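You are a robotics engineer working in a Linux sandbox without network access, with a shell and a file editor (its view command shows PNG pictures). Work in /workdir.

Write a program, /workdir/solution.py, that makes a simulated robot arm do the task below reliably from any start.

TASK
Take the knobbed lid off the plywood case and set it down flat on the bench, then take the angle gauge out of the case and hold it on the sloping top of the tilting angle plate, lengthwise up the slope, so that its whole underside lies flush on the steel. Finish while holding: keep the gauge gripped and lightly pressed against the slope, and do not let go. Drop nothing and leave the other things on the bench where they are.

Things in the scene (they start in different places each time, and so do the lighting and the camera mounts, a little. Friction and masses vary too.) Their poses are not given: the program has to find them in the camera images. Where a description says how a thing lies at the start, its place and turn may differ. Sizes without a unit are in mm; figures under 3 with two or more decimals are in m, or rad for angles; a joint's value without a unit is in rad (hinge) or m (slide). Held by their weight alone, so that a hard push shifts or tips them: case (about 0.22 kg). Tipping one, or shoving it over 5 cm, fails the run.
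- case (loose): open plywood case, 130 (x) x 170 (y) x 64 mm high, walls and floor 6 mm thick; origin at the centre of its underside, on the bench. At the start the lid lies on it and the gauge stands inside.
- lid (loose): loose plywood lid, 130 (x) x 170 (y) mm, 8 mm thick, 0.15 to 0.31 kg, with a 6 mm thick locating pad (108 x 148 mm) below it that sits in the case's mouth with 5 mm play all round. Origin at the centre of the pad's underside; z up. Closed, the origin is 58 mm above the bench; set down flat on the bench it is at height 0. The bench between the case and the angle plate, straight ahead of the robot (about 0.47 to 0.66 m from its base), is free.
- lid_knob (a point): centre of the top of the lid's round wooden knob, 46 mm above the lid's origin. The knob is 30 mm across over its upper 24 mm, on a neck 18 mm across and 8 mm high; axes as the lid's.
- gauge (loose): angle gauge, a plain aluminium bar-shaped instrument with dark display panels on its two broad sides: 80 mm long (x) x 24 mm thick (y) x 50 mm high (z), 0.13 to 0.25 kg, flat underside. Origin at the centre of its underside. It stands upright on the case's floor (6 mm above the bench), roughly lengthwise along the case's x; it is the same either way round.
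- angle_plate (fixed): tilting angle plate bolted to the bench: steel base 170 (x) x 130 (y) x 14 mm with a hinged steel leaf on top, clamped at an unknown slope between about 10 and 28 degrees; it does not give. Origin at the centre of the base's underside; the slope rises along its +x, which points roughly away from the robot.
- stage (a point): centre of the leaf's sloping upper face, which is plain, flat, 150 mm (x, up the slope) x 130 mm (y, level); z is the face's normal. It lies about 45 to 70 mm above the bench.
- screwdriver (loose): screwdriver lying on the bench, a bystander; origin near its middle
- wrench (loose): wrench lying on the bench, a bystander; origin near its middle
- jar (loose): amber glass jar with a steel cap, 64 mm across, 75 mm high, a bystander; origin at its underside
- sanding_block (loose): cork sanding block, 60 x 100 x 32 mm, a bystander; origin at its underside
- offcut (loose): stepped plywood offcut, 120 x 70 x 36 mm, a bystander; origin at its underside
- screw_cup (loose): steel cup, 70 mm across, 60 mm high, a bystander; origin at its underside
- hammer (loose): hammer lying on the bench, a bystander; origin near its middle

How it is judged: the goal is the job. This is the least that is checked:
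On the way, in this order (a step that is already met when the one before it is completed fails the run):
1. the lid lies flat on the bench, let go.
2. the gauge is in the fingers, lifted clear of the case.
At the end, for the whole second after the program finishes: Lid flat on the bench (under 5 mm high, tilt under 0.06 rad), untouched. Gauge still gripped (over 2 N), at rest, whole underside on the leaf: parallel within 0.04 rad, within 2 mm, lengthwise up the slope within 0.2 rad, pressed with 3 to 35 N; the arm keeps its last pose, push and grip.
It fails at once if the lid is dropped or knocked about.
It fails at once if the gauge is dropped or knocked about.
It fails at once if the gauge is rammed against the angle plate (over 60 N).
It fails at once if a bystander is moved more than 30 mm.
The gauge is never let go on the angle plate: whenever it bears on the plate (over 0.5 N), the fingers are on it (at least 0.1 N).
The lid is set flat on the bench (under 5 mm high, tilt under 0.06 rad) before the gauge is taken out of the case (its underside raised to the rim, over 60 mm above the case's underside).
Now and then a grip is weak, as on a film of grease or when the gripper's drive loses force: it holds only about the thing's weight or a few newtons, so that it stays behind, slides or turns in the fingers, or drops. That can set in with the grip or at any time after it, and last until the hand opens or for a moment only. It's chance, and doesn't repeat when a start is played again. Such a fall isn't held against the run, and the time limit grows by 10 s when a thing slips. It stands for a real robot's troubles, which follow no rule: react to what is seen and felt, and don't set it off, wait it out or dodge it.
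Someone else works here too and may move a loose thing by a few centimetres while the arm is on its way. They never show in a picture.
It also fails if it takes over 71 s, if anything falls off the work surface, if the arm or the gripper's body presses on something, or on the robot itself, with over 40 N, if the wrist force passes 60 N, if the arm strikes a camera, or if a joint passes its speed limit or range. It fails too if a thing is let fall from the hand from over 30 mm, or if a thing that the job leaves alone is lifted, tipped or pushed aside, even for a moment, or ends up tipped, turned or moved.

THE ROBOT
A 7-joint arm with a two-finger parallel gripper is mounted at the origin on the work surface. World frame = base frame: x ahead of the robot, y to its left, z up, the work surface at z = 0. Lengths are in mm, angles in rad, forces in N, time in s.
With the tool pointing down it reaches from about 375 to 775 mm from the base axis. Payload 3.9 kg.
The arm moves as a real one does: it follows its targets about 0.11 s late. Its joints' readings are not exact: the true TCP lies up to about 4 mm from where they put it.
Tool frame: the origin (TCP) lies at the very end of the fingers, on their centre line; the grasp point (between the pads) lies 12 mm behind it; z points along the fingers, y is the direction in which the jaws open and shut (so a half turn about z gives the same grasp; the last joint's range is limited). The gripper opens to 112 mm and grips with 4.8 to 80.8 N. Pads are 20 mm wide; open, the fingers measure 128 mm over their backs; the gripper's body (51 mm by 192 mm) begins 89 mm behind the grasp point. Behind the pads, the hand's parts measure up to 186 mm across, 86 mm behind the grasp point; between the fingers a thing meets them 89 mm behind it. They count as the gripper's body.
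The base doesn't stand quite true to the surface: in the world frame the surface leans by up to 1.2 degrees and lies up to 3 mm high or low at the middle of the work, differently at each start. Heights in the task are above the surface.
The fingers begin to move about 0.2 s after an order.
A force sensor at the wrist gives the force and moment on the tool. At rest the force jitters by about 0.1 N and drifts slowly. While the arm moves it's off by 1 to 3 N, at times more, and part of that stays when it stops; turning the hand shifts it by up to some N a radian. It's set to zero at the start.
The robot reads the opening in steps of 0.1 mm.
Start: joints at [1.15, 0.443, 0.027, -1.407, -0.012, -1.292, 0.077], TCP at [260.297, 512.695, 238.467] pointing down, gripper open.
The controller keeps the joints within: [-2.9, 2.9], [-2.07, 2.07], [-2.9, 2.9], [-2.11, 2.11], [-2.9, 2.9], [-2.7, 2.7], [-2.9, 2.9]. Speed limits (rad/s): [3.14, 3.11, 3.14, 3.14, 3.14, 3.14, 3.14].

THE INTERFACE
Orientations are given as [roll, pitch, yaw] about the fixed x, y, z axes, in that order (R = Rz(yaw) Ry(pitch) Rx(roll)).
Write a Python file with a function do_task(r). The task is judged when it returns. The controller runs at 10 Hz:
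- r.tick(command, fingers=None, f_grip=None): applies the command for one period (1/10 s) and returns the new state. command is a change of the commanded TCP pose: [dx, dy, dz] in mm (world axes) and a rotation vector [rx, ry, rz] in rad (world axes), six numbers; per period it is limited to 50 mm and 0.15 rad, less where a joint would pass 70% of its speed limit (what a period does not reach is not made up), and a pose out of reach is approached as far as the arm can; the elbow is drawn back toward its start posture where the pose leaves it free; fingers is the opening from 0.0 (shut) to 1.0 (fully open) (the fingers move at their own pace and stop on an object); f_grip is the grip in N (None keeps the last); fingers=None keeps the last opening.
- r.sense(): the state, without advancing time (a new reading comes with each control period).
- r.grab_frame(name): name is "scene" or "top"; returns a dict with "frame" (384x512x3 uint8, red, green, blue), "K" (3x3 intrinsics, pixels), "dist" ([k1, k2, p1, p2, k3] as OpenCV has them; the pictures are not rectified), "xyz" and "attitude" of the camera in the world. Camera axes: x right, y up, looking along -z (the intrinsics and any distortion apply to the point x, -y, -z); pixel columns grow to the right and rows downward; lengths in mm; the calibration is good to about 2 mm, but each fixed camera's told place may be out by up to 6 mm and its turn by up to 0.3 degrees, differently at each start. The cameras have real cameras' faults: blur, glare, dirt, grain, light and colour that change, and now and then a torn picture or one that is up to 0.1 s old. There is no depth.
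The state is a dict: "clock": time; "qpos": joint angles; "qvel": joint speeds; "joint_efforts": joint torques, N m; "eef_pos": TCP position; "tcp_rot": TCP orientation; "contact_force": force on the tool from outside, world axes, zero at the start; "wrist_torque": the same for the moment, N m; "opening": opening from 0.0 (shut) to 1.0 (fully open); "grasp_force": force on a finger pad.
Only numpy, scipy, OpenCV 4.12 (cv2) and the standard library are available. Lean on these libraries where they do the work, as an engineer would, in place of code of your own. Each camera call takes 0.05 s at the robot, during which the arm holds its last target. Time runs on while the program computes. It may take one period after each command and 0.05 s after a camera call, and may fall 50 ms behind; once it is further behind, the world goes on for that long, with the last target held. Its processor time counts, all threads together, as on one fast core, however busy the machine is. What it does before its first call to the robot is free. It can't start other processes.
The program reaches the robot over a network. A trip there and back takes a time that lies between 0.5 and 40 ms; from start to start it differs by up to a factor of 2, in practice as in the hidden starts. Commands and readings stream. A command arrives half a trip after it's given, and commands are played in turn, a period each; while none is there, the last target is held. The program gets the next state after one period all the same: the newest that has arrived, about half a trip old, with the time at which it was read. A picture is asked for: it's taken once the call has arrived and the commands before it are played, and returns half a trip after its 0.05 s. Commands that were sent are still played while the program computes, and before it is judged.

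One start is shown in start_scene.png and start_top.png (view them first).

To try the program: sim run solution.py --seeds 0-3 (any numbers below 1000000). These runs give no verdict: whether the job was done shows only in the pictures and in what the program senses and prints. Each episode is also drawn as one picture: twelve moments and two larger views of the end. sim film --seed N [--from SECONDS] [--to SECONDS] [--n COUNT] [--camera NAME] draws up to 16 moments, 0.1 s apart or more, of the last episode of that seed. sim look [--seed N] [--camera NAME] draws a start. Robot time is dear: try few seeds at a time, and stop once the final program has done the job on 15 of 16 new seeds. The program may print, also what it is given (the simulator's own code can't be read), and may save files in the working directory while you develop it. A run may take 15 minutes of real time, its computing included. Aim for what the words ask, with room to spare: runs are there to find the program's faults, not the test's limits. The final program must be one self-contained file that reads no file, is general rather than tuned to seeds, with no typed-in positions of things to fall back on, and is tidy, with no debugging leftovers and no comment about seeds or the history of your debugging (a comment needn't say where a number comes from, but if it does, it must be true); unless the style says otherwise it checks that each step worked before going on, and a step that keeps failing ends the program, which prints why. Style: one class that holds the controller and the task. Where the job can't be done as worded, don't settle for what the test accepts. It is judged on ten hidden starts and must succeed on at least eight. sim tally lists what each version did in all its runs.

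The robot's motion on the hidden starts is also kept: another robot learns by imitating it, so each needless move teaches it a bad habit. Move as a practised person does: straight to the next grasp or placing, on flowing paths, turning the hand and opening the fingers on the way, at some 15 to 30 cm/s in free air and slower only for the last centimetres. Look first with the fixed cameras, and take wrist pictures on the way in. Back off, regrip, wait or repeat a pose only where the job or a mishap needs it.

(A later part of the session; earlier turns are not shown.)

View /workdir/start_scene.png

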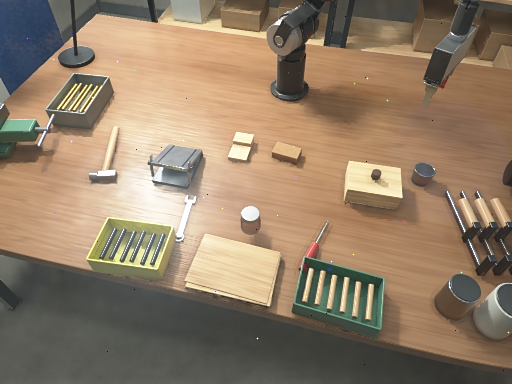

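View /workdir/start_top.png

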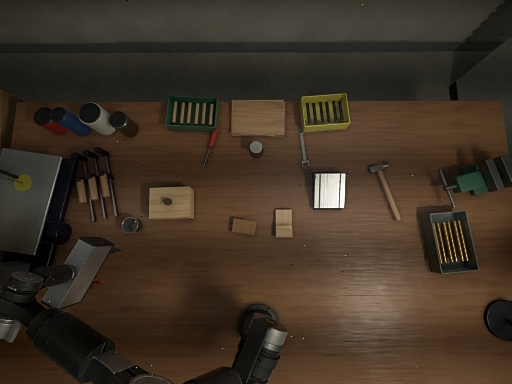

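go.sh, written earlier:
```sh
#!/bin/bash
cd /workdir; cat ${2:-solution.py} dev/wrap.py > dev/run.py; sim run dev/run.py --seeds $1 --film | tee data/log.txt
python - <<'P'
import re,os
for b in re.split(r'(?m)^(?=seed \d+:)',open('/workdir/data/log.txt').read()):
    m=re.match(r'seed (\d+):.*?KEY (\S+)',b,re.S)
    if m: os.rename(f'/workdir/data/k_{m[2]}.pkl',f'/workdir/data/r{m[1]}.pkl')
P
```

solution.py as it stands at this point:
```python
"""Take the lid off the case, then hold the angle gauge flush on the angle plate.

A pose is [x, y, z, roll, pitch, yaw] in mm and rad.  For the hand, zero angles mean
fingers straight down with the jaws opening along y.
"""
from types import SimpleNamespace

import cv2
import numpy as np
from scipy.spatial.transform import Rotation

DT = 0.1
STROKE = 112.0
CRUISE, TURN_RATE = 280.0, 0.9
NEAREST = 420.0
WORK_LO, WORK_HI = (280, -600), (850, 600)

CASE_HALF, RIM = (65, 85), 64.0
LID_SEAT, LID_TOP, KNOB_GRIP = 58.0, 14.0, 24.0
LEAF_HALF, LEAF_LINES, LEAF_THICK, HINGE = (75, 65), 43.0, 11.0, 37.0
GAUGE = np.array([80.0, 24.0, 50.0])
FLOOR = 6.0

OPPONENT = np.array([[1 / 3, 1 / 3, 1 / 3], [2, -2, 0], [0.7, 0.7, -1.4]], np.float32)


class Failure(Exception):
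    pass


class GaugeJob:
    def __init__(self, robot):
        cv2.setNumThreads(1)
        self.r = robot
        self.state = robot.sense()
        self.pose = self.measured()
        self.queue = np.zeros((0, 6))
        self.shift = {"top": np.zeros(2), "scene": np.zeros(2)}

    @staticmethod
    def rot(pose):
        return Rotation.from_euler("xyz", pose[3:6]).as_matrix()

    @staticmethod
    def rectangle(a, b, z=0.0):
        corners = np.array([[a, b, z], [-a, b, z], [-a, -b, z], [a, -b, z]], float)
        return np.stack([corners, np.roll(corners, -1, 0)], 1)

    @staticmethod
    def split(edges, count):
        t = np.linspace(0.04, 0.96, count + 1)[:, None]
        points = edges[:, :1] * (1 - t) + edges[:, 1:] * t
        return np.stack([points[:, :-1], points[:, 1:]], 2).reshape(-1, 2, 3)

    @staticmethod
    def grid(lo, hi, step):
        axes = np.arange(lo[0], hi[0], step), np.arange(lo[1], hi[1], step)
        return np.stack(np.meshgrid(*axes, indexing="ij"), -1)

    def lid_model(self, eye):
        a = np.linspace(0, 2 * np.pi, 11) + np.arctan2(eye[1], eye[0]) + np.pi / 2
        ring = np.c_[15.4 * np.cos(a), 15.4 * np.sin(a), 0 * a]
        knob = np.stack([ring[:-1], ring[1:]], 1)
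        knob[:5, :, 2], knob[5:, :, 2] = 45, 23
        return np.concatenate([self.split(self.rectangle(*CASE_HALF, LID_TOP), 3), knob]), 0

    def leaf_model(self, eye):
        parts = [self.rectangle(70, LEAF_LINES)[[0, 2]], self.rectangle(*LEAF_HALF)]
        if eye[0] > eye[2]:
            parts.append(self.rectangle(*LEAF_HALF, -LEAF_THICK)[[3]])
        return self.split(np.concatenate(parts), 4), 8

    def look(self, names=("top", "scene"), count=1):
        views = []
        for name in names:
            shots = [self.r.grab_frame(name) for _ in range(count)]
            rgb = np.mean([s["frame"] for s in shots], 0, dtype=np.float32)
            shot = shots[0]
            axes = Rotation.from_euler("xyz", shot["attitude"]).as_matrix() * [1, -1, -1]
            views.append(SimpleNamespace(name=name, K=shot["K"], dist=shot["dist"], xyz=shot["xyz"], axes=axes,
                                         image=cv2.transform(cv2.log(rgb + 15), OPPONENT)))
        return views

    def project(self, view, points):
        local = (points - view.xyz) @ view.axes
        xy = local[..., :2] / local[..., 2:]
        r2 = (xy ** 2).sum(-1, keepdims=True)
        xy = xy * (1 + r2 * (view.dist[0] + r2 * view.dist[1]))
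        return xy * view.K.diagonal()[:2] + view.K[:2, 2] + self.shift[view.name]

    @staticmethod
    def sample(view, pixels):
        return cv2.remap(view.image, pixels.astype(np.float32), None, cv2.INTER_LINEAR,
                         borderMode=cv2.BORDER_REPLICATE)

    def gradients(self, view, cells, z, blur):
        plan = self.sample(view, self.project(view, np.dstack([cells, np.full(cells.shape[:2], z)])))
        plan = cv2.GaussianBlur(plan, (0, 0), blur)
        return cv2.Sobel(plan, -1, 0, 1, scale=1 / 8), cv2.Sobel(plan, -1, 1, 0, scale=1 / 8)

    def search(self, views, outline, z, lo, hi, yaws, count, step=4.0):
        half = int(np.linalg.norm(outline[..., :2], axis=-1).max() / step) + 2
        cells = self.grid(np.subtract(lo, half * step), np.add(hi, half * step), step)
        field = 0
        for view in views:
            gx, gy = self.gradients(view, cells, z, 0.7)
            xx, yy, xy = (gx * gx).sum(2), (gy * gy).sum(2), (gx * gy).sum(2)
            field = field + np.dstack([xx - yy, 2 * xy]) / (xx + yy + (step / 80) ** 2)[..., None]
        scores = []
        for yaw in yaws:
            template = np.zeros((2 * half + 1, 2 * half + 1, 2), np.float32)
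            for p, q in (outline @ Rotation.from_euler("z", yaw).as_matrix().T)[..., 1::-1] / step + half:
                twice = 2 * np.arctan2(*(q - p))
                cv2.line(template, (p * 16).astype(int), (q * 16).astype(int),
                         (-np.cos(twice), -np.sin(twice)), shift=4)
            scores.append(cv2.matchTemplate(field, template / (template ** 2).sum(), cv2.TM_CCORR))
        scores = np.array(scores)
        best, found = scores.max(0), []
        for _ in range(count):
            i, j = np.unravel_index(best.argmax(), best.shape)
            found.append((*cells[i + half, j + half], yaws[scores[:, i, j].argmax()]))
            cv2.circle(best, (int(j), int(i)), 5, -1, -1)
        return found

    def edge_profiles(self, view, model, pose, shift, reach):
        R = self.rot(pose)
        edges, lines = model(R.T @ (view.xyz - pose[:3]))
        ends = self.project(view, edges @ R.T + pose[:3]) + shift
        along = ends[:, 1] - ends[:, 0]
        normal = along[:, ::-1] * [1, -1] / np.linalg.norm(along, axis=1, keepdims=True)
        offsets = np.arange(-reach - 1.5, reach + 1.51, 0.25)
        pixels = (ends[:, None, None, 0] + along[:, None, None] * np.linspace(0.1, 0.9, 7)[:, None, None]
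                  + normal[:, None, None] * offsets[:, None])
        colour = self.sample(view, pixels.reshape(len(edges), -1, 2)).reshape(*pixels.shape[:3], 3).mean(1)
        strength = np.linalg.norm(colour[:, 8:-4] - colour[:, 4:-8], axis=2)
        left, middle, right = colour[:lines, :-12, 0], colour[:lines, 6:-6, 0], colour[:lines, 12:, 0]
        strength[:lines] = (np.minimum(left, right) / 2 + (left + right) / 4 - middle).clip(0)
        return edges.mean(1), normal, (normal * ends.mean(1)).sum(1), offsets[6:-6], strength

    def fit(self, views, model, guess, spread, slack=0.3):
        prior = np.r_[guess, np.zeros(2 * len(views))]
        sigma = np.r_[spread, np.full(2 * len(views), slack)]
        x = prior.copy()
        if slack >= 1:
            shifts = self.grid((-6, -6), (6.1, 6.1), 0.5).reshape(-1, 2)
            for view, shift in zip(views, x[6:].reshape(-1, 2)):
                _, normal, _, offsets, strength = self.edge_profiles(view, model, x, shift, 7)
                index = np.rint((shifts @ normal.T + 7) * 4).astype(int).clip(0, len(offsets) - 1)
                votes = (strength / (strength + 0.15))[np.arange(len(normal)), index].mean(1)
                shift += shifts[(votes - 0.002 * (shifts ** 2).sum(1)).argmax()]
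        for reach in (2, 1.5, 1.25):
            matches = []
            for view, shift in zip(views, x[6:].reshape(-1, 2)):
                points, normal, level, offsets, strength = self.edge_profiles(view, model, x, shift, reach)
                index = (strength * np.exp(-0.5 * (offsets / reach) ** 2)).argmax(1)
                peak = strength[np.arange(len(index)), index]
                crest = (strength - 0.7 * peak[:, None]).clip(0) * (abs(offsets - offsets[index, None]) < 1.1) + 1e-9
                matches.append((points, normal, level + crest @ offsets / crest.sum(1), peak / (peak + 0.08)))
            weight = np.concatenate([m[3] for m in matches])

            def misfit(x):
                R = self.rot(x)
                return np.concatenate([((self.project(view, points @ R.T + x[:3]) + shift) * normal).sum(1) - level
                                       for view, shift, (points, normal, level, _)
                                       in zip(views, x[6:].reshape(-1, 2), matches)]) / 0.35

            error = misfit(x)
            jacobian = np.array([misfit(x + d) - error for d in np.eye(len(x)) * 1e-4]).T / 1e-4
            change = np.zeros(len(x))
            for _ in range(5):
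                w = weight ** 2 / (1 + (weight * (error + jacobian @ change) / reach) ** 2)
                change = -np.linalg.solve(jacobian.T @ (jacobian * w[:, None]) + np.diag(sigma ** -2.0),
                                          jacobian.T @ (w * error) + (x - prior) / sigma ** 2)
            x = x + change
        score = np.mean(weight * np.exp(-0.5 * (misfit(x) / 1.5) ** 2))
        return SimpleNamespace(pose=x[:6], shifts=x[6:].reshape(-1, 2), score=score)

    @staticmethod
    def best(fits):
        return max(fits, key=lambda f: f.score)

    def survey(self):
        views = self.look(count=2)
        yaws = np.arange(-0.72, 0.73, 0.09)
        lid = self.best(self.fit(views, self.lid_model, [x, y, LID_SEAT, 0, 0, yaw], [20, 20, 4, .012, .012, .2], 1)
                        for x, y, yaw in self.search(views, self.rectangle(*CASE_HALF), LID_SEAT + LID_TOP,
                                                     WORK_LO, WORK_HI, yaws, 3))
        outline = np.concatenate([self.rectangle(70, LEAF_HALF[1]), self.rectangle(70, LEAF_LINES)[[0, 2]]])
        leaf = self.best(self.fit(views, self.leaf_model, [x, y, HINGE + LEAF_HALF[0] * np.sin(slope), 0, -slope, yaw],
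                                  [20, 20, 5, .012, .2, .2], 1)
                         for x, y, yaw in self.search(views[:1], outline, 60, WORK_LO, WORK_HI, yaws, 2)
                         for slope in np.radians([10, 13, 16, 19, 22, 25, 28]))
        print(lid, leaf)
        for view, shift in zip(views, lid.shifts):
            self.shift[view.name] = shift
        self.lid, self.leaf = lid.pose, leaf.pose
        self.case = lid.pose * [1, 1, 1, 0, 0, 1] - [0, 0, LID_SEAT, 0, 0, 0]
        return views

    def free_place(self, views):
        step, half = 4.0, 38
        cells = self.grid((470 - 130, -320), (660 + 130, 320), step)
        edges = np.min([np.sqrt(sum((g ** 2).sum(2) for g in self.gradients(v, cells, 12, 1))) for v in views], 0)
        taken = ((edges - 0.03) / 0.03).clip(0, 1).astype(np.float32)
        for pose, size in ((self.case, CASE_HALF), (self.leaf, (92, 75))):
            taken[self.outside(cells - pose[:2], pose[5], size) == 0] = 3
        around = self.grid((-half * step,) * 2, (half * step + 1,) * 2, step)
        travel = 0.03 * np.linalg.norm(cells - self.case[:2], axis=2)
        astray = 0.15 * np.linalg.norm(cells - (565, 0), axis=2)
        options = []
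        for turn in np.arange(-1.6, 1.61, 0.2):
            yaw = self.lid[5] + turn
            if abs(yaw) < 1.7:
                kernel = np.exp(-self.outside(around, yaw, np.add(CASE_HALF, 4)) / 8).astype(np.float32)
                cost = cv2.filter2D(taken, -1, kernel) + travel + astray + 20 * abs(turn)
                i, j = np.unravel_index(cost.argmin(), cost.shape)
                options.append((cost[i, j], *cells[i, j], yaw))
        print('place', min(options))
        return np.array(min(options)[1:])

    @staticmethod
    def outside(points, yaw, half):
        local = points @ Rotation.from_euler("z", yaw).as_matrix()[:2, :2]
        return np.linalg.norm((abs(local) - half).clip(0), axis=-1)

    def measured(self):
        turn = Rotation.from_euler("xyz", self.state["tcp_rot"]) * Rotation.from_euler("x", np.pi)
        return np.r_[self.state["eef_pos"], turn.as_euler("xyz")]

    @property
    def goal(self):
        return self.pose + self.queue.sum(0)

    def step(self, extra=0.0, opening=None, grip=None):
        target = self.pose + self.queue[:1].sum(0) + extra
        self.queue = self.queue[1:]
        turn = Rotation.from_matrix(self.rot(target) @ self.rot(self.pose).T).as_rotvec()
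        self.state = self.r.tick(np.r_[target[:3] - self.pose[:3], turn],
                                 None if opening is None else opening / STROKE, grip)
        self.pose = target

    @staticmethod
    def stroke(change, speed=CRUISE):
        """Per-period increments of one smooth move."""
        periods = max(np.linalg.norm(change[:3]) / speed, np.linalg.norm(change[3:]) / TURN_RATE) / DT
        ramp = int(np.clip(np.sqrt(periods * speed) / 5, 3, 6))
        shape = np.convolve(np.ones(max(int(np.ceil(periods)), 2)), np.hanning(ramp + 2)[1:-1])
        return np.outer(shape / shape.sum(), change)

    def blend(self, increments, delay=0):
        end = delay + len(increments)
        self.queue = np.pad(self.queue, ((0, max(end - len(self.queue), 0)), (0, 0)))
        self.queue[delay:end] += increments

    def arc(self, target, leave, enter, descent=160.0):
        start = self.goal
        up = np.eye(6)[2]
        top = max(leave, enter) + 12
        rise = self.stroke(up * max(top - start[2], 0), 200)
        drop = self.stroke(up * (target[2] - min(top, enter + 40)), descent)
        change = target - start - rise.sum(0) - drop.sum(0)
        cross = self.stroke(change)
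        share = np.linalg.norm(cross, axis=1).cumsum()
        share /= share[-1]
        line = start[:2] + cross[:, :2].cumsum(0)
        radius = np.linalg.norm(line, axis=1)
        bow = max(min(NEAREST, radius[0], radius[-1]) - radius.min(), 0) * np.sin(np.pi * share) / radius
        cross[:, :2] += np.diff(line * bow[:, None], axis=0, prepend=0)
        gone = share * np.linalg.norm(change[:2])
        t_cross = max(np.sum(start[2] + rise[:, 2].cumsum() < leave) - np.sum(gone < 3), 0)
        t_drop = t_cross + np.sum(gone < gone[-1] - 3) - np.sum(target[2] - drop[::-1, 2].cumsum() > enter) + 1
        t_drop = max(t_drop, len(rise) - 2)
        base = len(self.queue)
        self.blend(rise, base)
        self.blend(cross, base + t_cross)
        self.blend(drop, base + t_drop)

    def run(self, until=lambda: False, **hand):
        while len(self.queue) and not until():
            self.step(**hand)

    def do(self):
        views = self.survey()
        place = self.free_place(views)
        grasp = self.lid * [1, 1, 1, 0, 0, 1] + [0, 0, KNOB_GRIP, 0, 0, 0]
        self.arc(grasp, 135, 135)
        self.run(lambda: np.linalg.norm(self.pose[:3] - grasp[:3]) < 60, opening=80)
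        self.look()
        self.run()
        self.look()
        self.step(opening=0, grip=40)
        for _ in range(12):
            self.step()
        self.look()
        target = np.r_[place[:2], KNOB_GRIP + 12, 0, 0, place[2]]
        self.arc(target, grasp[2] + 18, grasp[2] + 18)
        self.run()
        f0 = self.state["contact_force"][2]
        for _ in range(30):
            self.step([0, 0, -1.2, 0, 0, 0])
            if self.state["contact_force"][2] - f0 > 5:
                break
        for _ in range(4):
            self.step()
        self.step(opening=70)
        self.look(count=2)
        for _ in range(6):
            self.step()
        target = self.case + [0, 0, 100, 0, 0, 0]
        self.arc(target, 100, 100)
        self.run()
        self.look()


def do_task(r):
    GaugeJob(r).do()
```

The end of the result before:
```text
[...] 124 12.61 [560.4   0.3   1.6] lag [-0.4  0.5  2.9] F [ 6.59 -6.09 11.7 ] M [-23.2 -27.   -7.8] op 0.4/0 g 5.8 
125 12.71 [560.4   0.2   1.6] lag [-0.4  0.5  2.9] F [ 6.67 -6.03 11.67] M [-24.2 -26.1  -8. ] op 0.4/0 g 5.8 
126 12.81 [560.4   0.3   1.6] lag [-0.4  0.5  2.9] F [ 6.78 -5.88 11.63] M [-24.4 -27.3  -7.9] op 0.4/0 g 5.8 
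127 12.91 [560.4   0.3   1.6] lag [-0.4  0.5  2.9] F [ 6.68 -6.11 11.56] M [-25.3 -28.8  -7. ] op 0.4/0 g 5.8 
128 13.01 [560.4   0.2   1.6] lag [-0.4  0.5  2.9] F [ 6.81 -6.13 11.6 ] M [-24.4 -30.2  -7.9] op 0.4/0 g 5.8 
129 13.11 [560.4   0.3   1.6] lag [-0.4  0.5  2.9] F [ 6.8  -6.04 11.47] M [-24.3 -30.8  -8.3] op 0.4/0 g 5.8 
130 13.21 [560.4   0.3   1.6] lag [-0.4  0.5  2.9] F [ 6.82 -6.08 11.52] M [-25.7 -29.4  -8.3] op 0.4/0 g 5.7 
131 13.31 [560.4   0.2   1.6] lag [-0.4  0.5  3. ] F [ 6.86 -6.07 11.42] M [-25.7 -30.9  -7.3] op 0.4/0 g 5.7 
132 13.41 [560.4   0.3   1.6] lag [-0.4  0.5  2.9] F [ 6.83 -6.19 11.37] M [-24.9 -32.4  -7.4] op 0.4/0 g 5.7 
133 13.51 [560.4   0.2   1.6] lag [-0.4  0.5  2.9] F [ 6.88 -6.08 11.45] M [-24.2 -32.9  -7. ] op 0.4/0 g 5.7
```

```bash
cd /workdir; python - <<'E'
s=open('solution.py').read()
s=s[:s.index('    def do(self)')]
s=s.replace("        print(lid, leaf)\n","        print('lid',lid.pose.round(3),round(lid.score,2),'leaf',leaf.pose.round(3),round(leaf.score,2))\n").replace("        print('place', min(options))\n","")
s=s.replace('''        self.pose = target

''','''        self.pose = target
        self.wrenches.append(np.r_[self.state["contact_force"], 1000 * self.state["wrist_torque"]])

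''').replace('''        self.shift = {''','''        self.wrenches = []
        self.shift = {''')
s=s.replace('''    def look(self''','''    def rim_model(self, eye):
        return self.split(np.concatenate([self.rectangle(*CASE_HALF, RIM), self.rectangle(*CASE_INSIDE, RIM)]), 3), 0

    def gauge_model(self, eye):
        top = self.rectangle(*GAUGE[:2] / 2, GAUGE[2])
        return np.concatenate([self.split(top[[0, 2]], 3), self.split(top[[1, 3]], 1)]), 0

    def look(self''').replace("CASE_HALF, RIM = (65, 85), 64.0","CASE_HALF, CASE_INSIDE, RIM = (65, 85), (59, 79), 64.0\nSENSOR=224.0\nGAUGE_GRIP=22.0\nLID_FORCE,GAUGE_FORCE,SEAT_FORCE,PRESS=25,30,18,13")
s+='''    def refind(self, views, model, half, height, last, reach=60, turn=0.4, step=4.0, count=2):
        """Look for an upright thing near its last pose, by the outline of its top."""
        found = self.search(views, self.rectangle(*half), last[2] + height, last[:2] - reach, last[:2] + reach,
                            last[5] + np.arange(-turn, turn + 0.01, 0.1), count, step)
        return [self.fit(views, model, [x, y, last[2], 0, 0, yaw], [10, 10, .5, .005, .005, .2]) for x, y, yaw in found]

    def greyness(self, views, pose, half, height):
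        """How much less yellow a face is than the plywood or bench to either side."""
        x = np.linspace(-0.7, 0.7, 9) * half[0]
        y = np.array([-half[1] - 12, -half[1] / 2, half[1] / 2, half[1] + 12])
        points = np.stack(np.broadcast_arrays(x, y[:, None], height), -1) @ self.rot(pose).T + pose[:3]
        yellow = np.mean([self.sample(v, self.project(v, points))[..., 2].mean(1) for v in views], 0)
        return yellow[[0, 3]].mean() - yellow[1:3].max()

    def find_gauge_in_case(self, views):
        case = self.best(self.refind(views, self.rim_model, np.subtract(CASE_HALF, 3), RIM, self.case))
        last = case.pose + [0, 0, FLOOR, 0, 0, 0]
        fits = self.refind(views, self.gauge_model, GAUGE[:2] / 2, GAUGE[2], last, 56, 0.5, 3.0, 3)
        for f in fits:
            f.grey=self.greyness(views, f.pose, GAUGE[:2] / 2, GAUGE[2])
        print('case',case.pose.round(2),round(case.score,2),[(f.pose[[0,1,5]].round(2),round(f.score,2),round(float(f.grey),2)) for f in fits])
        self.case=case.pose*[1,1,1,0,0,1]
        return max(fits,key=lambda f:f.score+min(f.grey,.4)).pose

    def gap(self):
        return self.state["opening"] * STROKE

    def reach(self, grasp, clear, opening, relook):
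        self.arc(grasp, self.clear, clear)
        self.run(lambda: np.linalg.norm(self.pose[:2] - grasp[:2]) < 6 and self.pose[2]<clear+15, opening=opening)
        new = relook()
        change = new - grasp
        print('relook',change.round(2))
        if np.linalg.norm(change[:2]) > 10 or abs(change[5]) > 0.2:
            self.queue = self.queue[:0]
            self.arc(new, self.pose[2]-12, self.pose[2]-12)
        elif np.linalg.norm(change[:2]) > 4:
            self.blend(self.stroke(change))
        self.run(lambda: len(self.queue) <= 1)

    def close(self, width, force):
        self.step(opening=0, grip=force)
        for _ in range(14):
            before = self.gap()
            self.step()
            if self.state["grasp_force"] > 0.5 and abs(self.gap() - before) < 0.5:
                break
        print('closed',self.gap(),self.state['grasp_force'],self.state['clock'])
        return abs(self.gap() - width) < 5

    def lower(self, target, width, beyond=14.0):
        normal = self.rot(target)[:, 2]
        speed = 0.0
        while self.gap() > width - 8:
            height = (self.goal - target)[:3] @ normal
            if height < -beyond:
                return None
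            speed = min(speed + 3.5, 17, max(0.27 * (height - 6), 1.0))
            self.step(np.r_[-speed * normal, 0, 0, 0])
            zero = np.mean(self.wrenches[-6:-2], 0)
            if (self.wrenches[-1] - zero)[:3] @ normal > 2.2 + 0.4 * speed:
                self.queue = self.queue[:0]
                self.step(np.r_[(0.8 + 1.5 * (speed - 0.7)) * normal, 0, 0, 0])
                if (self.wrenches[-1] - zero)[:3] @ normal > 1.5:
                    print('touch',height,speed,self.state['clock'])
                    return zero
                speed = 0.0
        return None

    def carry(self, target, leave, width):
        normal = self.rot(target)[:, 2]
        hover = target + np.r_[normal * (leave + 12 - target[2]) / normal[2], 0, 0, 0]
        self.arc(hover, leave, leave)
        self.run(lambda: self.gap() < width - 8 or np.linalg.norm((self.pose - hover)[:2]) < 6 and len(self.queue) < 5)
        return self.lower(target, width)

    def seat(self, zero):
        for i in range(30):
            R = self.rot(self.pose)
            force, moment = (self.wrenches[-1] - zero).reshape(2, 3) @ R
            moment = moment + np.cross([0, 0, SENSOR + GAUGE_GRIP], force)
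            centre = np.array([-moment[1], moment[0]]) / max(force[2], 4)
            shift = ((force - [0, 0, PRESS]) * [0.03, 0.08, 0.045]).clip(-1.5, 1.5)
            excess = centre - centre.clip([-12, -4], [12, 4])
            turn = (np.array([excess[1], -excess[0], 0]) * [3e-4, 1e-4, 0]).clip(-.003, .003)*(i>3)
            shift += np.cross(turn, [*-centre.clip([-40, -12], [40, 12]), GAUGE_GRIP])
            print(i,force.round(1),centre.round(0),(self.measured()[:3]@self.rot(self.leaf)).round(1),self.measured()[3:].round(3),self.pose[3:].round(3),round(self.gap(),1))
            self.step(np.r_[R @ shift, turn], grip=SEAT_FORCE)
        for i in range(10):
            self.step()
        print('end',((self.wrenches[-1] - zero)[:3] @ R).round(1))

    def do(self):
        np.set_printoptions(suppress=True,linewidth=200)
        views = self.survey()
        place = self.free_place(views)
        flat = np.array([1, 1, 1, 0, 0, 1])
        up = np.eye(6)[2]
        self.clear=135
        def relook():
            f = self.best(self.refind(self.look(["scene"]), self.lid_model, CASE_HALF, LID_TOP, self.lid))
            self.case=f.pose*flat-up*LID_SEAT
            return f.pose * flat + up * KNOB_GRIP
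        self.reach(self.lid * flat + up * KNOB_GRIP, 135, 72, relook)
        self.close(30, LID_FORCE)
        target = np.r_[place[:2], KNOB_GRIP, 0, 0, place[2]]
        if self.carry(target, self.goal[2] + 26, 30) is None:
            print("LID LOST",self.state['clock']); self.look(); return
        self.step(opening=60)
        gauge = self.find_gauge_in_case(self.look())
        while self.gap() < 36:
            self.step()
        self.clear = 60
        self.reach(gauge * flat + up * GAUGE_GRIP, self.case[2] + RIM + 20, 60,
                   lambda: self.find_gauge_in_case(self.look(["scene"])) * flat + up * GAUGE_GRIP)
        self.close(24, GAUGE_FORCE)
        target = self.leaf + np.r_[self.rot(self.leaf)[:, 2] * GAUGE_GRIP, 0, 0, 0]
        zero = self.carry(target, 140, 24)
        if zero is None:
            print("GAUGE LOST",self.state['clock']); self.look(); return
        self.seat(zero)
        self.look()


def do_task(r):
    GaugeJob(r).do()
'''
open('solution.py','w').write(s)
E
dev/go.sh 0-3
```

```text
seed 0: ran (21.64 s, 0.32 s of it while the program computed)
  peaks (forces smoothed over 0.04 s; joint_speed as a share of its limit): {'wrist_N': 24.31, 'joint_speed': 0.41}
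  printed:
    lid [493.936 252.073  65.705   0.006   0.006  -0.177] 0.75 leaf [ 578.659 -254.004   77.563    0.008   -0.473    0.133] 0.74
    relook [0.46 0.32 0.05 0.   0.   0.01]
    closed 29.45370205173952 24.983553886413574 3.475
    touch 1.6915268559813796 1.0 7.275
    case [494.54 255.09   7.82   0.     0.    -0.16] 0.51 [(array([493.32, 241.92,  -0.15]), np.float64(0.78), 0.38), (array([512.11, 238.79,  -0.17]), np.float64(0.56), 0.29), (array([470.97, 245.81,  -0.17]), np.float64(0.57), 0.32)]
    case [495.23 249.72   7.81   0.    -0.    -0.16] 0.38 [(array([494.19, 242.83,  -0.18]), np.float64(0.65), 0.32), (array([450.19, 196.5 ,   0.05]), np.float64(0.43), -0.1), (array([510.86, 239.54,  -0.2 ]), np.float64(0.56), 0.23)]
    relook [ 0.87  0.92  0.06  0.    0.   -0.03]
    closed 23.8307225691347 30.000590085983276 10.4333
    touch -7.2080464941148525 1.0 16.2333
    0 [-0.3  1.8 10.9] [16.  8.] [ 516.5 -330.3 -158.8] [ 0.008 -0.475  0.133] [ 0.008 -0.473  0.133] 23.8
    1 [ 0.1  1.7 10.6] [17. 10.] [ 516.5 -330.4 -158.8] [ 0.008 -0.475  0.133] [ 0.008 -0.473  0.133] 23.8
    2 [-0.4  1.7 12.3] [17. 13.] [ 516.5 -330.4 -158.9] [ 0.008 -0.475  0.133] [ 0.008 -0.473  0.133] 23.8
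    3 [-0.6  2.  13.7] [15.  8.] [ 516.5 -330.4 -158.9] [ 0.008 -0.474  0.133] [ 0.008 -0.473  0.133] 23.8
    4 [-0.9  2.  15. ] [15. 10.] [ 516.5 -330.4 -158.8] [ 0.008 -0.474  0.133] [ 0.008 -0.473  0.133] 23.8
    5 [-1.2  2.9 16. ] [13.  6.] [ 516.5 -330.4 -158.8] [ 0.008 -0.474  0.132] [ 0.01  -0.473  0.133] 23.8
    6 [-1.   1.8 14. ] [12. 10.] [ 516.6 -330.6 -158.9] [ 0.009 -0.475  0.132] [ 0.011 -0.473  0.133] 23.8
    7 [-0.9  2.2 13.3] [ 9. 11.] [ 516.7 -330.7 -158.9] [ 0.01  -0.475  0.131] [ 0.012 -0.473  0.133] 23.8
    8 [-0.7  1.6 11.7] [10. 12.] [ 516.7 -330.9 -158.8] [ 0.01  -0.476  0.131] [ 0.014 -0.473  0.133] 23.8
    9 [-0.3  1.5  9.4] [6. 8.] [ 516.7 -331.1 -158.8] [ 0.011 -0.477  0.131] [ 0.017 -0.473  0.133] 23.8
    10 [-0.3 -0.4  4.1] [11. 16.] [ 516.8 -331.3 -158.8] [ 0.011 -0.477  0.131] [ 0.018 -0.473  0.133] 23.8
    11 [-0.3  0.1  0.5] [18. -5.] [ 516.6 -330.3 -158.8] [ 0.014 -0.476  0.134] [ 0.021 -0.473  0.133] 23.8
    12 [0.2 0.8 9.4] [16. 13.] [ 516.6 -330.1 -158.9] [ 0.016 -0.476  0.135] [ 0.021 -0.474  0.133] 23.8
    13 [ 0.1  1.7 13.1] [11.  5.] [ 516.6 -330.2 -158.9] [ 0.016 -0.476  0.136] [ 0.023 -0.474  0.133] 23.8
    14 [ 0.   2.4 14.7] [11. -6.] [ 516.6 -330.3 -158.9] [ 0.018 -0.476  0.137] [ 0.024 -0.474  0.133] 23.8
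    15 [-0.4  2.2 14.8] [12. -8.] [ 516.6 -330.3 -158.9] [ 0.018 -0.476  0.137] [ 0.023 -0.474  0.133] 23.8
    16 [-0.6  2.2 14.9] [13. -6.] [ 516.6 -330.3 -158.9] [ 0.018 -0.476  0.137] [ 0.022 -0.474  0.133] 23.8
    17 [-0.4  2.1 14.9] [10. -6.] [ 516.6 -330.4 -158.9] [ 0.018 -0.476  0.137] [ 0.021 -0.475  0.133] 23.8
    18 [-0.4  2.1 14.9] [ 9. -5.] [ 516.6 -330.3 -158.9] [ 0.018 -0.476  0.137] [ 0.021 -0.475  0.133] 23.8
    19 [-0.4  2.1 15. ] [10. -6.] [ 516.6 -330.3 -158.9] [ 0.018 -0.476  0.137] [ 0.02  -0.475  0.133] 23.8
    20 [-0.6  1.7 14.8] [13. -1.] [ 516.6 -330.4 -158.9] [ 0.018 -0.476  0.136] [ 0.02  -0.475  0.133] 23.8
    21 [-0.4  1.3 14.2] [11. -3.] [ 516.6 -330.3 -158.9] [ 0.018 -0.476  0.136] [ 0.02  -0.475  0.133] 23.8
    22 [-0.5  1.2 14. ] [12. -4.] [ 516.6 -330.3 -158.9] [ 0.019 -0.476  0.135] [ 0.02  -0.475  0.133] 23.8
    23 [-0.4  1.1 13.9] [11. -4.] [ 516.6 -330.3 -158.9] [ 0.019 -0.476  0.135] [ 0.02  -0.475  0.133] 23.8
    24 [-0.5  0.9 13.6] [12. -3.] [ 516.6 -330.4 -158.9] [ 0.019 -0.476  0.135] [ 0.02  -0.475  0.133] 23.8
    25 [-0.3  1.  13.7] [10. -6.] [ 516.6 -330.4 -158.9] [ 0.019 -0.476  0.135] [ 0.02  -0.475  0.133] 23.8
    26 [-0.9  1.7 14.7] [11. -5.] [ 516.6 -330.4 -158.9] [ 0.019 -0.476  0.134] [ 0.019 -0.475  0.133] 23.8
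    27 [ 0.1  2.1 16.7] [ 9. -3.] [ 516.6 -330.4 -158.9] [ 0.019 -0.476  0.134] [ 0.019 -0.475  0.133] 23.8
    28 [ 1.2  2.7 20.5] [ 6. -1.] [ 516.6 -330.5 -158.9] [ 0.019 -0.476  0.133] [ 0.019 -0.475  0.133] 23.8
    29 [ 1.8  2.5 21.9] [ 4. -0.] [ 516.6 -330.5 -159. ] [ 0.019 -0.476  0.133] [ 0.019 -0.475  0.133] 23.8
    end [ 2.4  1.9 25.4]
    KEY 1215.765
seed 1: ran (23.02 s, 0.3 s of it while the program computed)
  peaks (forces smoothed over 0.04 s; joint_speed as a share of its limit): {'wrist_N': 16.72, 'joint_speed': 0.26}
  printed:
    lid [ 594.602 -212.986   56.776   -0.002    0.011    0.315] 0.76 leaf [551.865 253.846  46.578   0.001  -0.161  -0.056] 0.83
    relook [0.79 0.33 0.05 0.   0.   0.  ]
    closed 29.45370205173952 24.987216889858246 5.0583
    touch -4.834114293897571 1.0 9.2583
    case [ 593.97 -213.37   -1.22    0.      0.      0.31] 0.55 [(array([ 590.41, -215.84,    0.28]), np.float64(0.81), 0.42), (array([ 606.75, -211.28,    0.27]), np.float64(0.62), 0.36), (array([ 576.46, -219.97,    0.29]), np.float64(0.65), 0.41)]
    case [ 646.3  -196.27   -1.19   -0.     -0.      0.32] 0.41 [(array([ 591.02, -216.28,    0.28]), np.float64(0.74), 0.42), (array([ 605.32, -212.22,    0.28]), np.float64(0.6), 0.37), (array([ 604.42, -183.89,    0.4 ]), np.float64(0.42), -0.13)]
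    relook [ 0.61 -0.44  0.07  0.    0.   -0.01]
    closed 23.8307225691347 29.87716108560562 12.3167
    touch -0.46797038523990786 1.0 17.6167
    0 [-2.7  0.7 13.4] [35. -9.] [538.7 283.5 -17.6] [ 0.001 -0.163 -0.058] [ 0.001 -0.161 -0.056] 23.8
    1 [-0.4  1.1  5.3] [ 30. -17.] [538.8 283.4 -17.7] [ 0.001 -0.163 -0.058] [ 0.001 -0.161 -0.056] 23.8
    2 [-0.5  1.1  5.1] [ 42. -13.] [538.8 283.3 -17.6] [ 0.001 -0.163 -0.058] [ 0.001 -0.161 -0.056] 23.8
    3 [0.3 0.7 5.8] [ 23. -19.] [538.7 283.1 -17.7] [ 0.001 -0.163 -0.058] [ 0.001 -0.161 -0.056] 23.8
    4 [-0.7 -0.1  9.7] [ 35. -13.] [538.4 283.2 -18.1] [ 0.    -0.162 -0.058] [ 0.001 -0.161 -0.056] 23.8
    5 [-0.3 -1.2 12.3] [ 19. -10.] [538.3 283.2 -18.1] [-0.    -0.163 -0.057] [-0.002 -0.163 -0.056] 23.8
    6 [ 0.4 -2.1 13.9] [ 12. -10.] [538.3 283.3 -18.2] [-0.002 -0.164 -0.057] [-0.004 -0.164 -0.056] 23.8
    7 [ 1.5 -1.9 14.9] [  7. -10.] [538.3 283.4 -18.2] [-0.002 -0.165 -0.058] [-0.005 -0.164 -0.056] 23.8
    8 [ 2.6 -1.5 16.6] [ 6. -6.] [538.3 283.4 -18.2] [-0.003 -0.165 -0.059] [-0.007 -0.164 -0.056] 23.8
    9 [ 3.  -0.8 17. ] [ 3. -5.] [538.2 283.5 -18.2] [-0.004 -0.166 -0.059] [-0.008 -0.164 -0.056] 23.8
    10 [ 2.9 -0.6 16.6] [ 0. -6.] [538.2 283.6 -18.2] [-0.004 -0.166 -0.059] [-0.008 -0.164 -0.056] 23.8
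    11 [ 2.9 -0.5 16.4] [ 2. -4.] [538.2 283.5 -18.2] [-0.004 -0.166 -0.059] [-0.009 -0.164 -0.056] 23.8
    12 [ 2.7 -0.4 16. ] [ 2. -3.] [538.1 283.5 -18.2] [-0.005 -0.166 -0.059] [-0.009 -0.164 -0.056] 23.8
    13 [ 2.6 -0.3 15.3] [ 2. -1.] [538.1 283.5 -18.2] [-0.005 -0.166 -0.059] [-0.009 -0.164 -0.056] 23.8
    14 [ 2.6  0.  14.8] [ 1. -2.] [538.1 283.5 -18.2] [-0.005 -0.166 -0.059] [-0.009 -0.164 -0.056] 23.8
    15 [ 2.6  0.3 14.4] [ 2. -3.] [538.1 283.5 -18.2] [-0.005 -0.166 -0.059] [-0.009 -0.164 -0.056] 23.8
    16 [ 1.4 -0.4 12.3] [ 3. -1.] [538.1 283.6 -18.2] [-0.005 -0.166 -0.059] [-0.009 -0.164 -0.056] 23.8
    17 [ 1.5 -0.1 11.8] [ 3. -2.] [538.1 283.6 -18.2] [-0.005 -0.166 -0.059] [-0.009 -0.164 -0.056] 23.8
    18 [ 1.5  0.1 11.2] [ 4. -3.] [538.1 283.6 -18.2] [-0.005 -0.167 -0.059] [-0.009 -0.164 -0.056] 23.8
    19 [-0.2 -0.4 16.7] [6. 0.] [538.1 283.6 -18.2] [-0.005 -0.166 -0.059] [-0.009 -0.164 -0.056] 23.8
    20 [-1.  -0.6 16.6] [9. 0.] [538.1 283.6 -18.2] [-0.005 -0.166 -0.059] [-0.009 -0.164 -0.056] 23.8
    21 [-0.6 -0.3 15.3] [9. 1.] [538.1 283.5 -18.2] [-0.005 -0.166 -0.059] [-0.009 -0.164 -0.056] 23.8
    22 [-0.3 -0.2 14.1] [8. 1.] [538.1 283.5 -18.2] [-0.005 -0.166 -0.059] [-0.009 -0.164 -0.056] 23.8
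    23 [ 0.  -0.  13.1] [7. 1.] [538.1 283.5 -18.2] [-0.005 -0.166 -0.059] [-0.009 -0.164 -0.056] 23.8
    24 [ 0.2  0.2 12. ] [8. 1.] [538.1 283.5 -18.2] [-0.005 -0.167 -0.059] [-0.009 -0.164 -0.056] 23.8
    25 [ 0.4  0.4 11.2] [9. 0.] [538.1 283.5 -18.2] [-0.005 -0.167 -0.059] [-0.009 -0.164 -0.056] 23.8
    26 [ 0.7  0.5 10.3] [8. 0.] [538.1 283.5 -18.1] [-0.005 -0.167 -0.058] [-0.009 -0.164 -0.056] 23.8
    27 [0.8 0.5 9.5] [7. 1.] [538.1 283.5 -18.2] [-0.005 -0.167 -0.058] [-0.009 -0.164 -0.056] 23.8
    28 [-0.8  0.1 16.6] [7. 2.] [538.1 283.5 -18.2] [-0.006 -0.167 -0.058] [-0.009 -0.164 -0.056] 23.8
    29 [-1.6 -0.4 16.6] [9. 4.] [538.1 283.6 -18.2] [-0.006 -0.167 -0.058] [-0.009 -0.164 -0.056] 23.8
    end [0.5 0.8 8.7]
    KEY 1237.969
seed 2: ran (23.94 s, 0.33 s of it while the program computed)
  peaks (forces smoothed over 0.04 s; joint_speed as a share of its limit): {'wrist_N': 29.42, 'joint_speed': 0.25}
  printed:
    lid [536.4   363.831  63.098   0.014   0.002  -0.001] 0.78 leaf [ 489.145 -333.243   67.536    0.016   -0.383   -0.27 ] 0.77
    relook [0.13 0.23 0.02 0.   0.   0.01]
    closed 29.45370205173952 24.94810849428177 3.2833
    touch -3.461906087856214 1.0 7.9833
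    case [535.51 366.59   5.14   0.     0.     0.  ] 0.63 [(array([535.12, 370.79,   0.02]), np.float64(0.78), 0.48), (array([544.84, 371.08,   0.02]), np.float64(0.66), 0.47), (array([511.72, 370.35,   0.01]), np.float64(0.61), 0.37)]
    case [537.06 366.48   5.16   0.     0.     0.  ] 0.61 [(array([535.58, 370.42,   0.02]), np.float64(0.72), 0.39), (array([535.34, 392.39,  -0.06]), np.float64(0.47), -0.1), (array([546.43, 370.63,   0.01]), np.float64(0.65), 0.37)]
    relook [ 0.46 -0.37  0.02  0.    0.   -0.  ]
    closed 23.8307225691347 29.79102998971939 11.6333
    touch -9.606762798214499 1.0 18.5333
    0 [-2.9  6.7 32.9] [ 1. -8.] [ 545.4 -192.8 -130. ] [ 0.017 -0.384 -0.27 ] [ 0.016 -0.383 -0.27 ] 23.8
    1 [-1.1  5.  28. ] [ 2. -4.] [ 545.4 -192.9 -130.1] [ 0.016 -0.384 -0.27 ] [ 0.016 -0.383 -0.27 ] 24.0
    2 [ 1.2  5.3 29.3] [ 1. -3.] [ 545.4 -193.  -130.1] [ 0.016 -0.384 -0.271] [ 0.016 -0.383 -0.27 ] 24.0
    3 [ 2.8  4.4 30. ] [-1. -3.] [ 545.3 -193.1 -130.1] [ 0.016 -0.383 -0.272] [ 0.016 -0.383 -0.27 ] 24.0
    4 [ 3.3  1.6 18.7] [-2.  1.] [ 545.2 -193.2 -130.1] [ 0.016 -0.383 -0.272] [ 0.016 -0.383 -0.27 ] 24.0
    5 [ 2.2  0.2 14. ] [5. 3.] [ 544.5 -193.3 -130.1] [ 0.016 -0.382 -0.273] [ 0.016 -0.383 -0.27 ] 24.0
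    6 [ 2.1 -0.8 12.8] [4. 3.] [ 544.3 -193.2 -130. ] [ 0.015 -0.381 -0.273] [ 0.016 -0.383 -0.27 ] 24.0
    7 [ 1.5 -1.8 13.3] [4. 4.] [ 544.2 -193.1 -130. ] [ 0.015 -0.381 -0.272] [ 0.016 -0.383 -0.27 ] 24.0
    8 [ 1.3 -1.6 13.6] [6. 4.] [ 544.1 -193.1 -130. ] [ 0.015 -0.381 -0.272] [ 0.016 -0.383 -0.27 ] 24.0
    9 [ 0.8 -1.  14.6] [8. 2.] [ 544.2 -193.1 -130. ] [ 0.015 -0.381 -0.272] [ 0.016 -0.383 -0.27 ] 24.0
    10 [ 0.8 -0.8 14.2] [7. 2.] [ 544.2 -193.1 -130.1] [ 0.015 -0.381 -0.272] [ 0.016 -0.383 -0.27 ] 24.0
    11 [ 0.9 -0.8 13.6] [6. 2.] [ 544.2 -193.1 -130. ] [ 0.015 -0.381 -0.272] [ 0.016 -0.383 -0.27 ] 24.0
    12 [ 0.8 -0.9 13.2] [8. 5.] [ 544.2 -193.1 -130.1] [ 0.016 -0.381 -0.272] [ 0.016 -0.383 -0.27 ] 24.0
    13 [ 0.7 -0.7 13.3] [9. 2.] [ 544.2 -193.1 -130.1] [ 0.016 -0.38  -0.272] [ 0.016 -0.383 -0.27 ] 24.0
    14 [ 0.6 -0.5 13.5] [7. 4.] [ 544.2 -193.1 -130.1] [ 0.016 -0.38  -0.272] [ 0.016 -0.383 -0.27 ] 24.0
    15 [ 0.7 -0.4 13.4] [8. 2.] [ 544.2 -193.1 -130.1] [ 0.016 -0.38  -0.272] [ 0.016 -0.383 -0.27 ] 24.0
    16 [ 0.6 -0.3 13.1] [ 9. -0.] [ 544.1 -193.1 -130.1] [ 0.016 -0.38  -0.272] [ 0.016 -0.383 -0.27 ] 24.0
    17 [ 0.8 -0.3 12.8] [ 8. -1.] [ 544.1 -193.1 -130. ] [ 0.016 -0.38  -0.272] [ 0.016 -0.383 -0.27 ] 24.0
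    18 [ 0.8 -0.5 12.8] [8. 2.] [ 544.2 -193.1 -130.1] [ 0.016 -0.38  -0.272] [ 0.016 -0.383 -0.27 ] 24.0
    19 [ 0.8 -0.5 13. ] [9. 1.] [ 544.2 -193.1 -130.1] [ 0.016 -0.38  -0.272] [ 0.016 -0.383 -0.27 ] 24.0
    20 [ 0.8 -0.4 12.9] [10.  1.] [ 544.2 -193.1 -130.1] [ 0.017 -0.38  -0.272] [ 0.016 -0.383 -0.27 ] 24.0
    21 [ 0.7 -0.4 13.2] [10.  1.] [ 544.2 -193.1 -130. ] [ 0.017 -0.38  -0.272] [ 0.016 -0.383 -0.27 ] 24.0
    22 [ 0.7 -0.5 12.9] [12.  4.] [ 544.2 -193.1 -130. ] [ 0.017 -0.38  -0.272] [ 0.016 -0.383 -0.27 ] 24.0
    23 [ 0.8 -0.5 12.8] [10.  3.] [ 544.1 -193.1 -130.1] [ 0.017 -0.38  -0.272] [ 0.016 -0.383 -0.27 ] 24.0
    24 [ 0.9 -0.3 13. ] [10. -1.] [ 544.1 -193.2 -130. ] [ 0.017 -0.38  -0.272] [ 0.016 -0.383 -0.27 ] 24.0
    25 [ 0.8 -0.3 13.1] [11.  1.] [ 544.2 -193.1 -130. ] [ 0.017 -0.38  -0.272] [ 0.016 -0.383 -0.27 ] 24.0
    26 [ 0.8 -0.4 13.1] [11.  3.] [ 544.2 -193.1 -130. ] [ 0.017 -0.38  -0.272] [ 0.016 -0.383 -0.27 ] 24.0
    27 [ 0.7 -0.3 13. ] [11. -1.] [ 544.2 -193.2 -130. ] [ 0.017 -0.379 -0.272] [ 0.016 -0.383 -0.27 ] 24.0
    28 [ 0.8 -0.3 13.1] [11.  1.] [ 544.1 -193.2 -130. ] [ 0.017 -0.379 -0.272] [ 0.016 -0.383 -0.27 ] 24.0
    29 [ 0.8 -0.3 12.9] [12. -0.] [ 544.1 -193.1 -130.1] [ 0.017 -0.379 -0.272] [ 0.016 -0.383 -0.27 ] 24.0
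    end [ 0.5 -0.1 13.5]
    KEY 1240.640
seed 3: ran (25.93 s, 0.32 s of it while the program computed)
  peaks (forces smoothed over 0.04 s; joint_speed as a share of its limit): {'wrist_N': 13.29, 'joint_speed': 0.28}
  printed:
    lid [ 523.346 -371.29    55.06    -0.002   -0.006   -0.01 ] 0.76 leaf [474.101 350.801  51.068   0.004  -0.23   -0.204] 0.79
    relook [-0.21 -0.13 -0.02  0.    0.   -0.  ]
    closed 29.45370205173952 24.99047487974167 5.575
    touch -2.9351176709332876 1.0 10.475
    case [ 523.81 -371.85   -2.92    0.     -0.     -0.  ] 0.49 [(array([ 528.9 , -351.57,    0.05]), np.float64(0.7), 0.43), (array([ 530.02, -351.58,    0.04]), np.float64(0.64), 0.43), (array([ 536.27, -326.78,    0.02]), np.float64(0.48), -0.2)]
    case [ 523.67 -372.98   -2.92    0.      0.      0.03] 0.42 [(array([ 530.09, -352.52,    0.06]), np.float64(0.57), 0.38), (array([ 535.21, -352.97,    0.01]), np.float64(0.58), 0.39), (array([ 471.71, -427.15,    0.5 ]), np.float64(0.48), -0.26)]
    relook [ 6.31 -1.39 -0.01  0.    0.   -0.03]
    closed 23.8307225691347 29.840101897716522 14.3333
    touch -0.7213740799077425 1.0 20.5333
    0 [-1.  -1.3  8.7] [-37. -10.] [394.6 439.6 -19.6] [ 0.003 -0.231 -0.204] [ 0.004 -0.23  -0.204] 23.8
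    1 [-0.1 -0.5  2.6] [-30.  -5.] [394.6 439.7 -19.5] [ 0.004 -0.231 -0.204] [ 0.004 -0.23  -0.204] 23.8
    2 [-0.4 -0.7  6. ] [-31.  -3.] [394.6 439.7 -19.6] [ 0.004 -0.231 -0.204] [ 0.004 -0.23  -0.204] 23.8
    3 [-1.4 -1.4 11.2] [-17.  -8.] [394.6 439.8 -19.6] [ 0.004 -0.231 -0.204] [ 0.004 -0.23  -0.204] 23.8
    4 [-1.7 -1.7 13.2] [-14.  -8.] [394.6 439.8 -19.6] [ 0.004 -0.231 -0.204] [ 0.004 -0.23  -0.204] 23.8
    5 [-1.6 -1.4 12.7] [-15.  -9.] [394.6 439.8 -19.6] [ 0.004 -0.231 -0.204] [ 0.003 -0.229 -0.204] 23.8
    6 [-2.1 -2.3 13.9] [-13.  -7.] [394.7 439.9 -19.7] [ 0.004 -0.231 -0.204] [ 0.001 -0.229 -0.204] 23.8
    7 [-1.9 -2.4 14.2] [-13. -10.] [394.9 440.3 -19.7] [ 0.004 -0.232 -0.204] [ 0.001 -0.229 -0.204] 23.8
    8 [-1.9 -2.4 12.7] [-11.  -5.] [395.1 440.6 -19.6] [ 0.004 -0.232 -0.204] [-0.001 -0.229 -0.204] 23.8
    9 [-1.8 -2.6 14. ] [-14.  -8.] [395.3 441.  -19.6] [ 0.004 -0.233 -0.204] [-0.002 -0.229 -0.204] 23.8
    10 [-1.4 -2.1 12.3] [-16.  -3.] [395.3 441.  -19.6] [ 0.004 -0.233 -0.204] [-0.003 -0.229 -0.204] 23.8
    11 [-1.3 -1.9 12.7] [-15.  -2.] [395.3 441.  -19.7] [ 0.003 -0.233 -0.204] [-0.003 -0.228 -0.204] 23.8
    12 [-0.9 -1.4 12.2] [-19.  -1.] [395.3 441.  -19.6] [ 0.004 -0.233 -0.204] [-0.003 -0.228 -0.204] 23.8
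    13 [-0.9 -1.2 12.2] [-15.  -2.] [395.3 441.  -19.7] [ 0.004 -0.232 -0.204] [-0.003 -0.227 -0.204] 23.8
    14 [-1.3 -1.3 13.1] [-12.  -2.] [395.3 441.  -19.6] [ 0.004 -0.232 -0.204] [-0.003 -0.227 -0.204] 23.8
    15 [-1.2 -0.8 12.5] [-12.  -4.] [395.3 441.  -19.7] [ 0.004 -0.232 -0.204] [-0.003 -0.227 -0.204] 23.8
    16 [-0.6 -0.1 11.4] [-17.  -5.] [395.3 441.  -19.6] [ 0.004 -0.232 -0.204] [-0.003 -0.227 -0.204] 23.8
    17 [-0.7 -0.4 12.2] [-14.  -3.] [395.3 441.  -19.6] [ 0.004 -0.232 -0.204] [-0.003 -0.227 -0.204] 23.8
    18 [-1.5 -1.1 14. ] [-7. -5.] [395.3 441.  -19.6] [ 0.004 -0.232 -0.204] [-0.003 -0.226 -0.204] 23.8
    19 [-1.4 -1.  13.7] [-10.  -4.] [395.3 441.  -19.6] [ 0.004 -0.231 -0.204] [-0.003 -0.226 -0.204] 23.8
    20 [-0.8 -0.6 12.4] [-14.  -3.] [395.3 440.9 -19.7] [ 0.004 -0.231 -0.204] [-0.003 -0.226 -0.204] 23.8
    21 [-0.4  0.1 11.7] [-14.  -4.] [395.3 440.9 -19.7] [ 0.004 -0.231 -0.204] [-0.003 -0.226 -0.204] 23.8
    22 [-0.7 -0.1 12.4] [-12.  -5.] [395.3 441.  -19.6] [ 0.004 -0.231 -0.204] [-0.004 -0.226 -0.204] 23.8
    23 [-1.1 -0.7 13.6] [-10.  -5.] [395.3 441.  -19.6] [ 0.004 -0.231 -0.204] [-0.004 -0.226 -0.204] 23.8
    24 [-1.2 -1.  13.9] [-9. -5.] [395.3 441.  -19.6] [ 0.004 -0.231 -0.204] [-0.004 -0.226 -0.204] 23.8
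    25 [-1.1 -0.9 13.4] [-8. -4.] [395.3 441.  -19.6] [ 0.004 -0.231 -0.204] [-0.004 -0.226 -0.204] 23.8
    26 [-0.9 -0.6 12.8] [-10.  -4.] [395.3 441.  -19.6] [ 0.004 -0.231 -0.204] [-0.004 -0.226 -0.204] 23.8
    27 [-0.4  0.  12. ] [-14.  -6.] [395.3 441.  -19.6] [ 0.004 -0.231 -0.204] [-0.004 -0.226 -0.204] 23.8
    28 [-0.7 -0.5 12.8] [-14.  -3.] [395.3 441.  -19.6] [ 0.004 -0.231 -0.204] [-0.005 -0.226 -0.204] 23.8
    29 [-0.5 -0.2 12.7] [-14.  -3.] [395.3 441.  -19.7] [ 0.004 -0.231 -0.204] [-0.005 -0.226 -0.204] 23.8
    end [-0.4  0.3 12.4]
    KEY 1234.324
seed 0 drawn, picture: /workdir/pics/film_25_0.png
seed 1 drawn, picture: /workdir/pics/film_25_1.png
seed 2 drawn, picture: /workdir/pics/film_25_2.png
seed 3 drawn, picture: /workdir/pics/film_25_3.png
4 run
```

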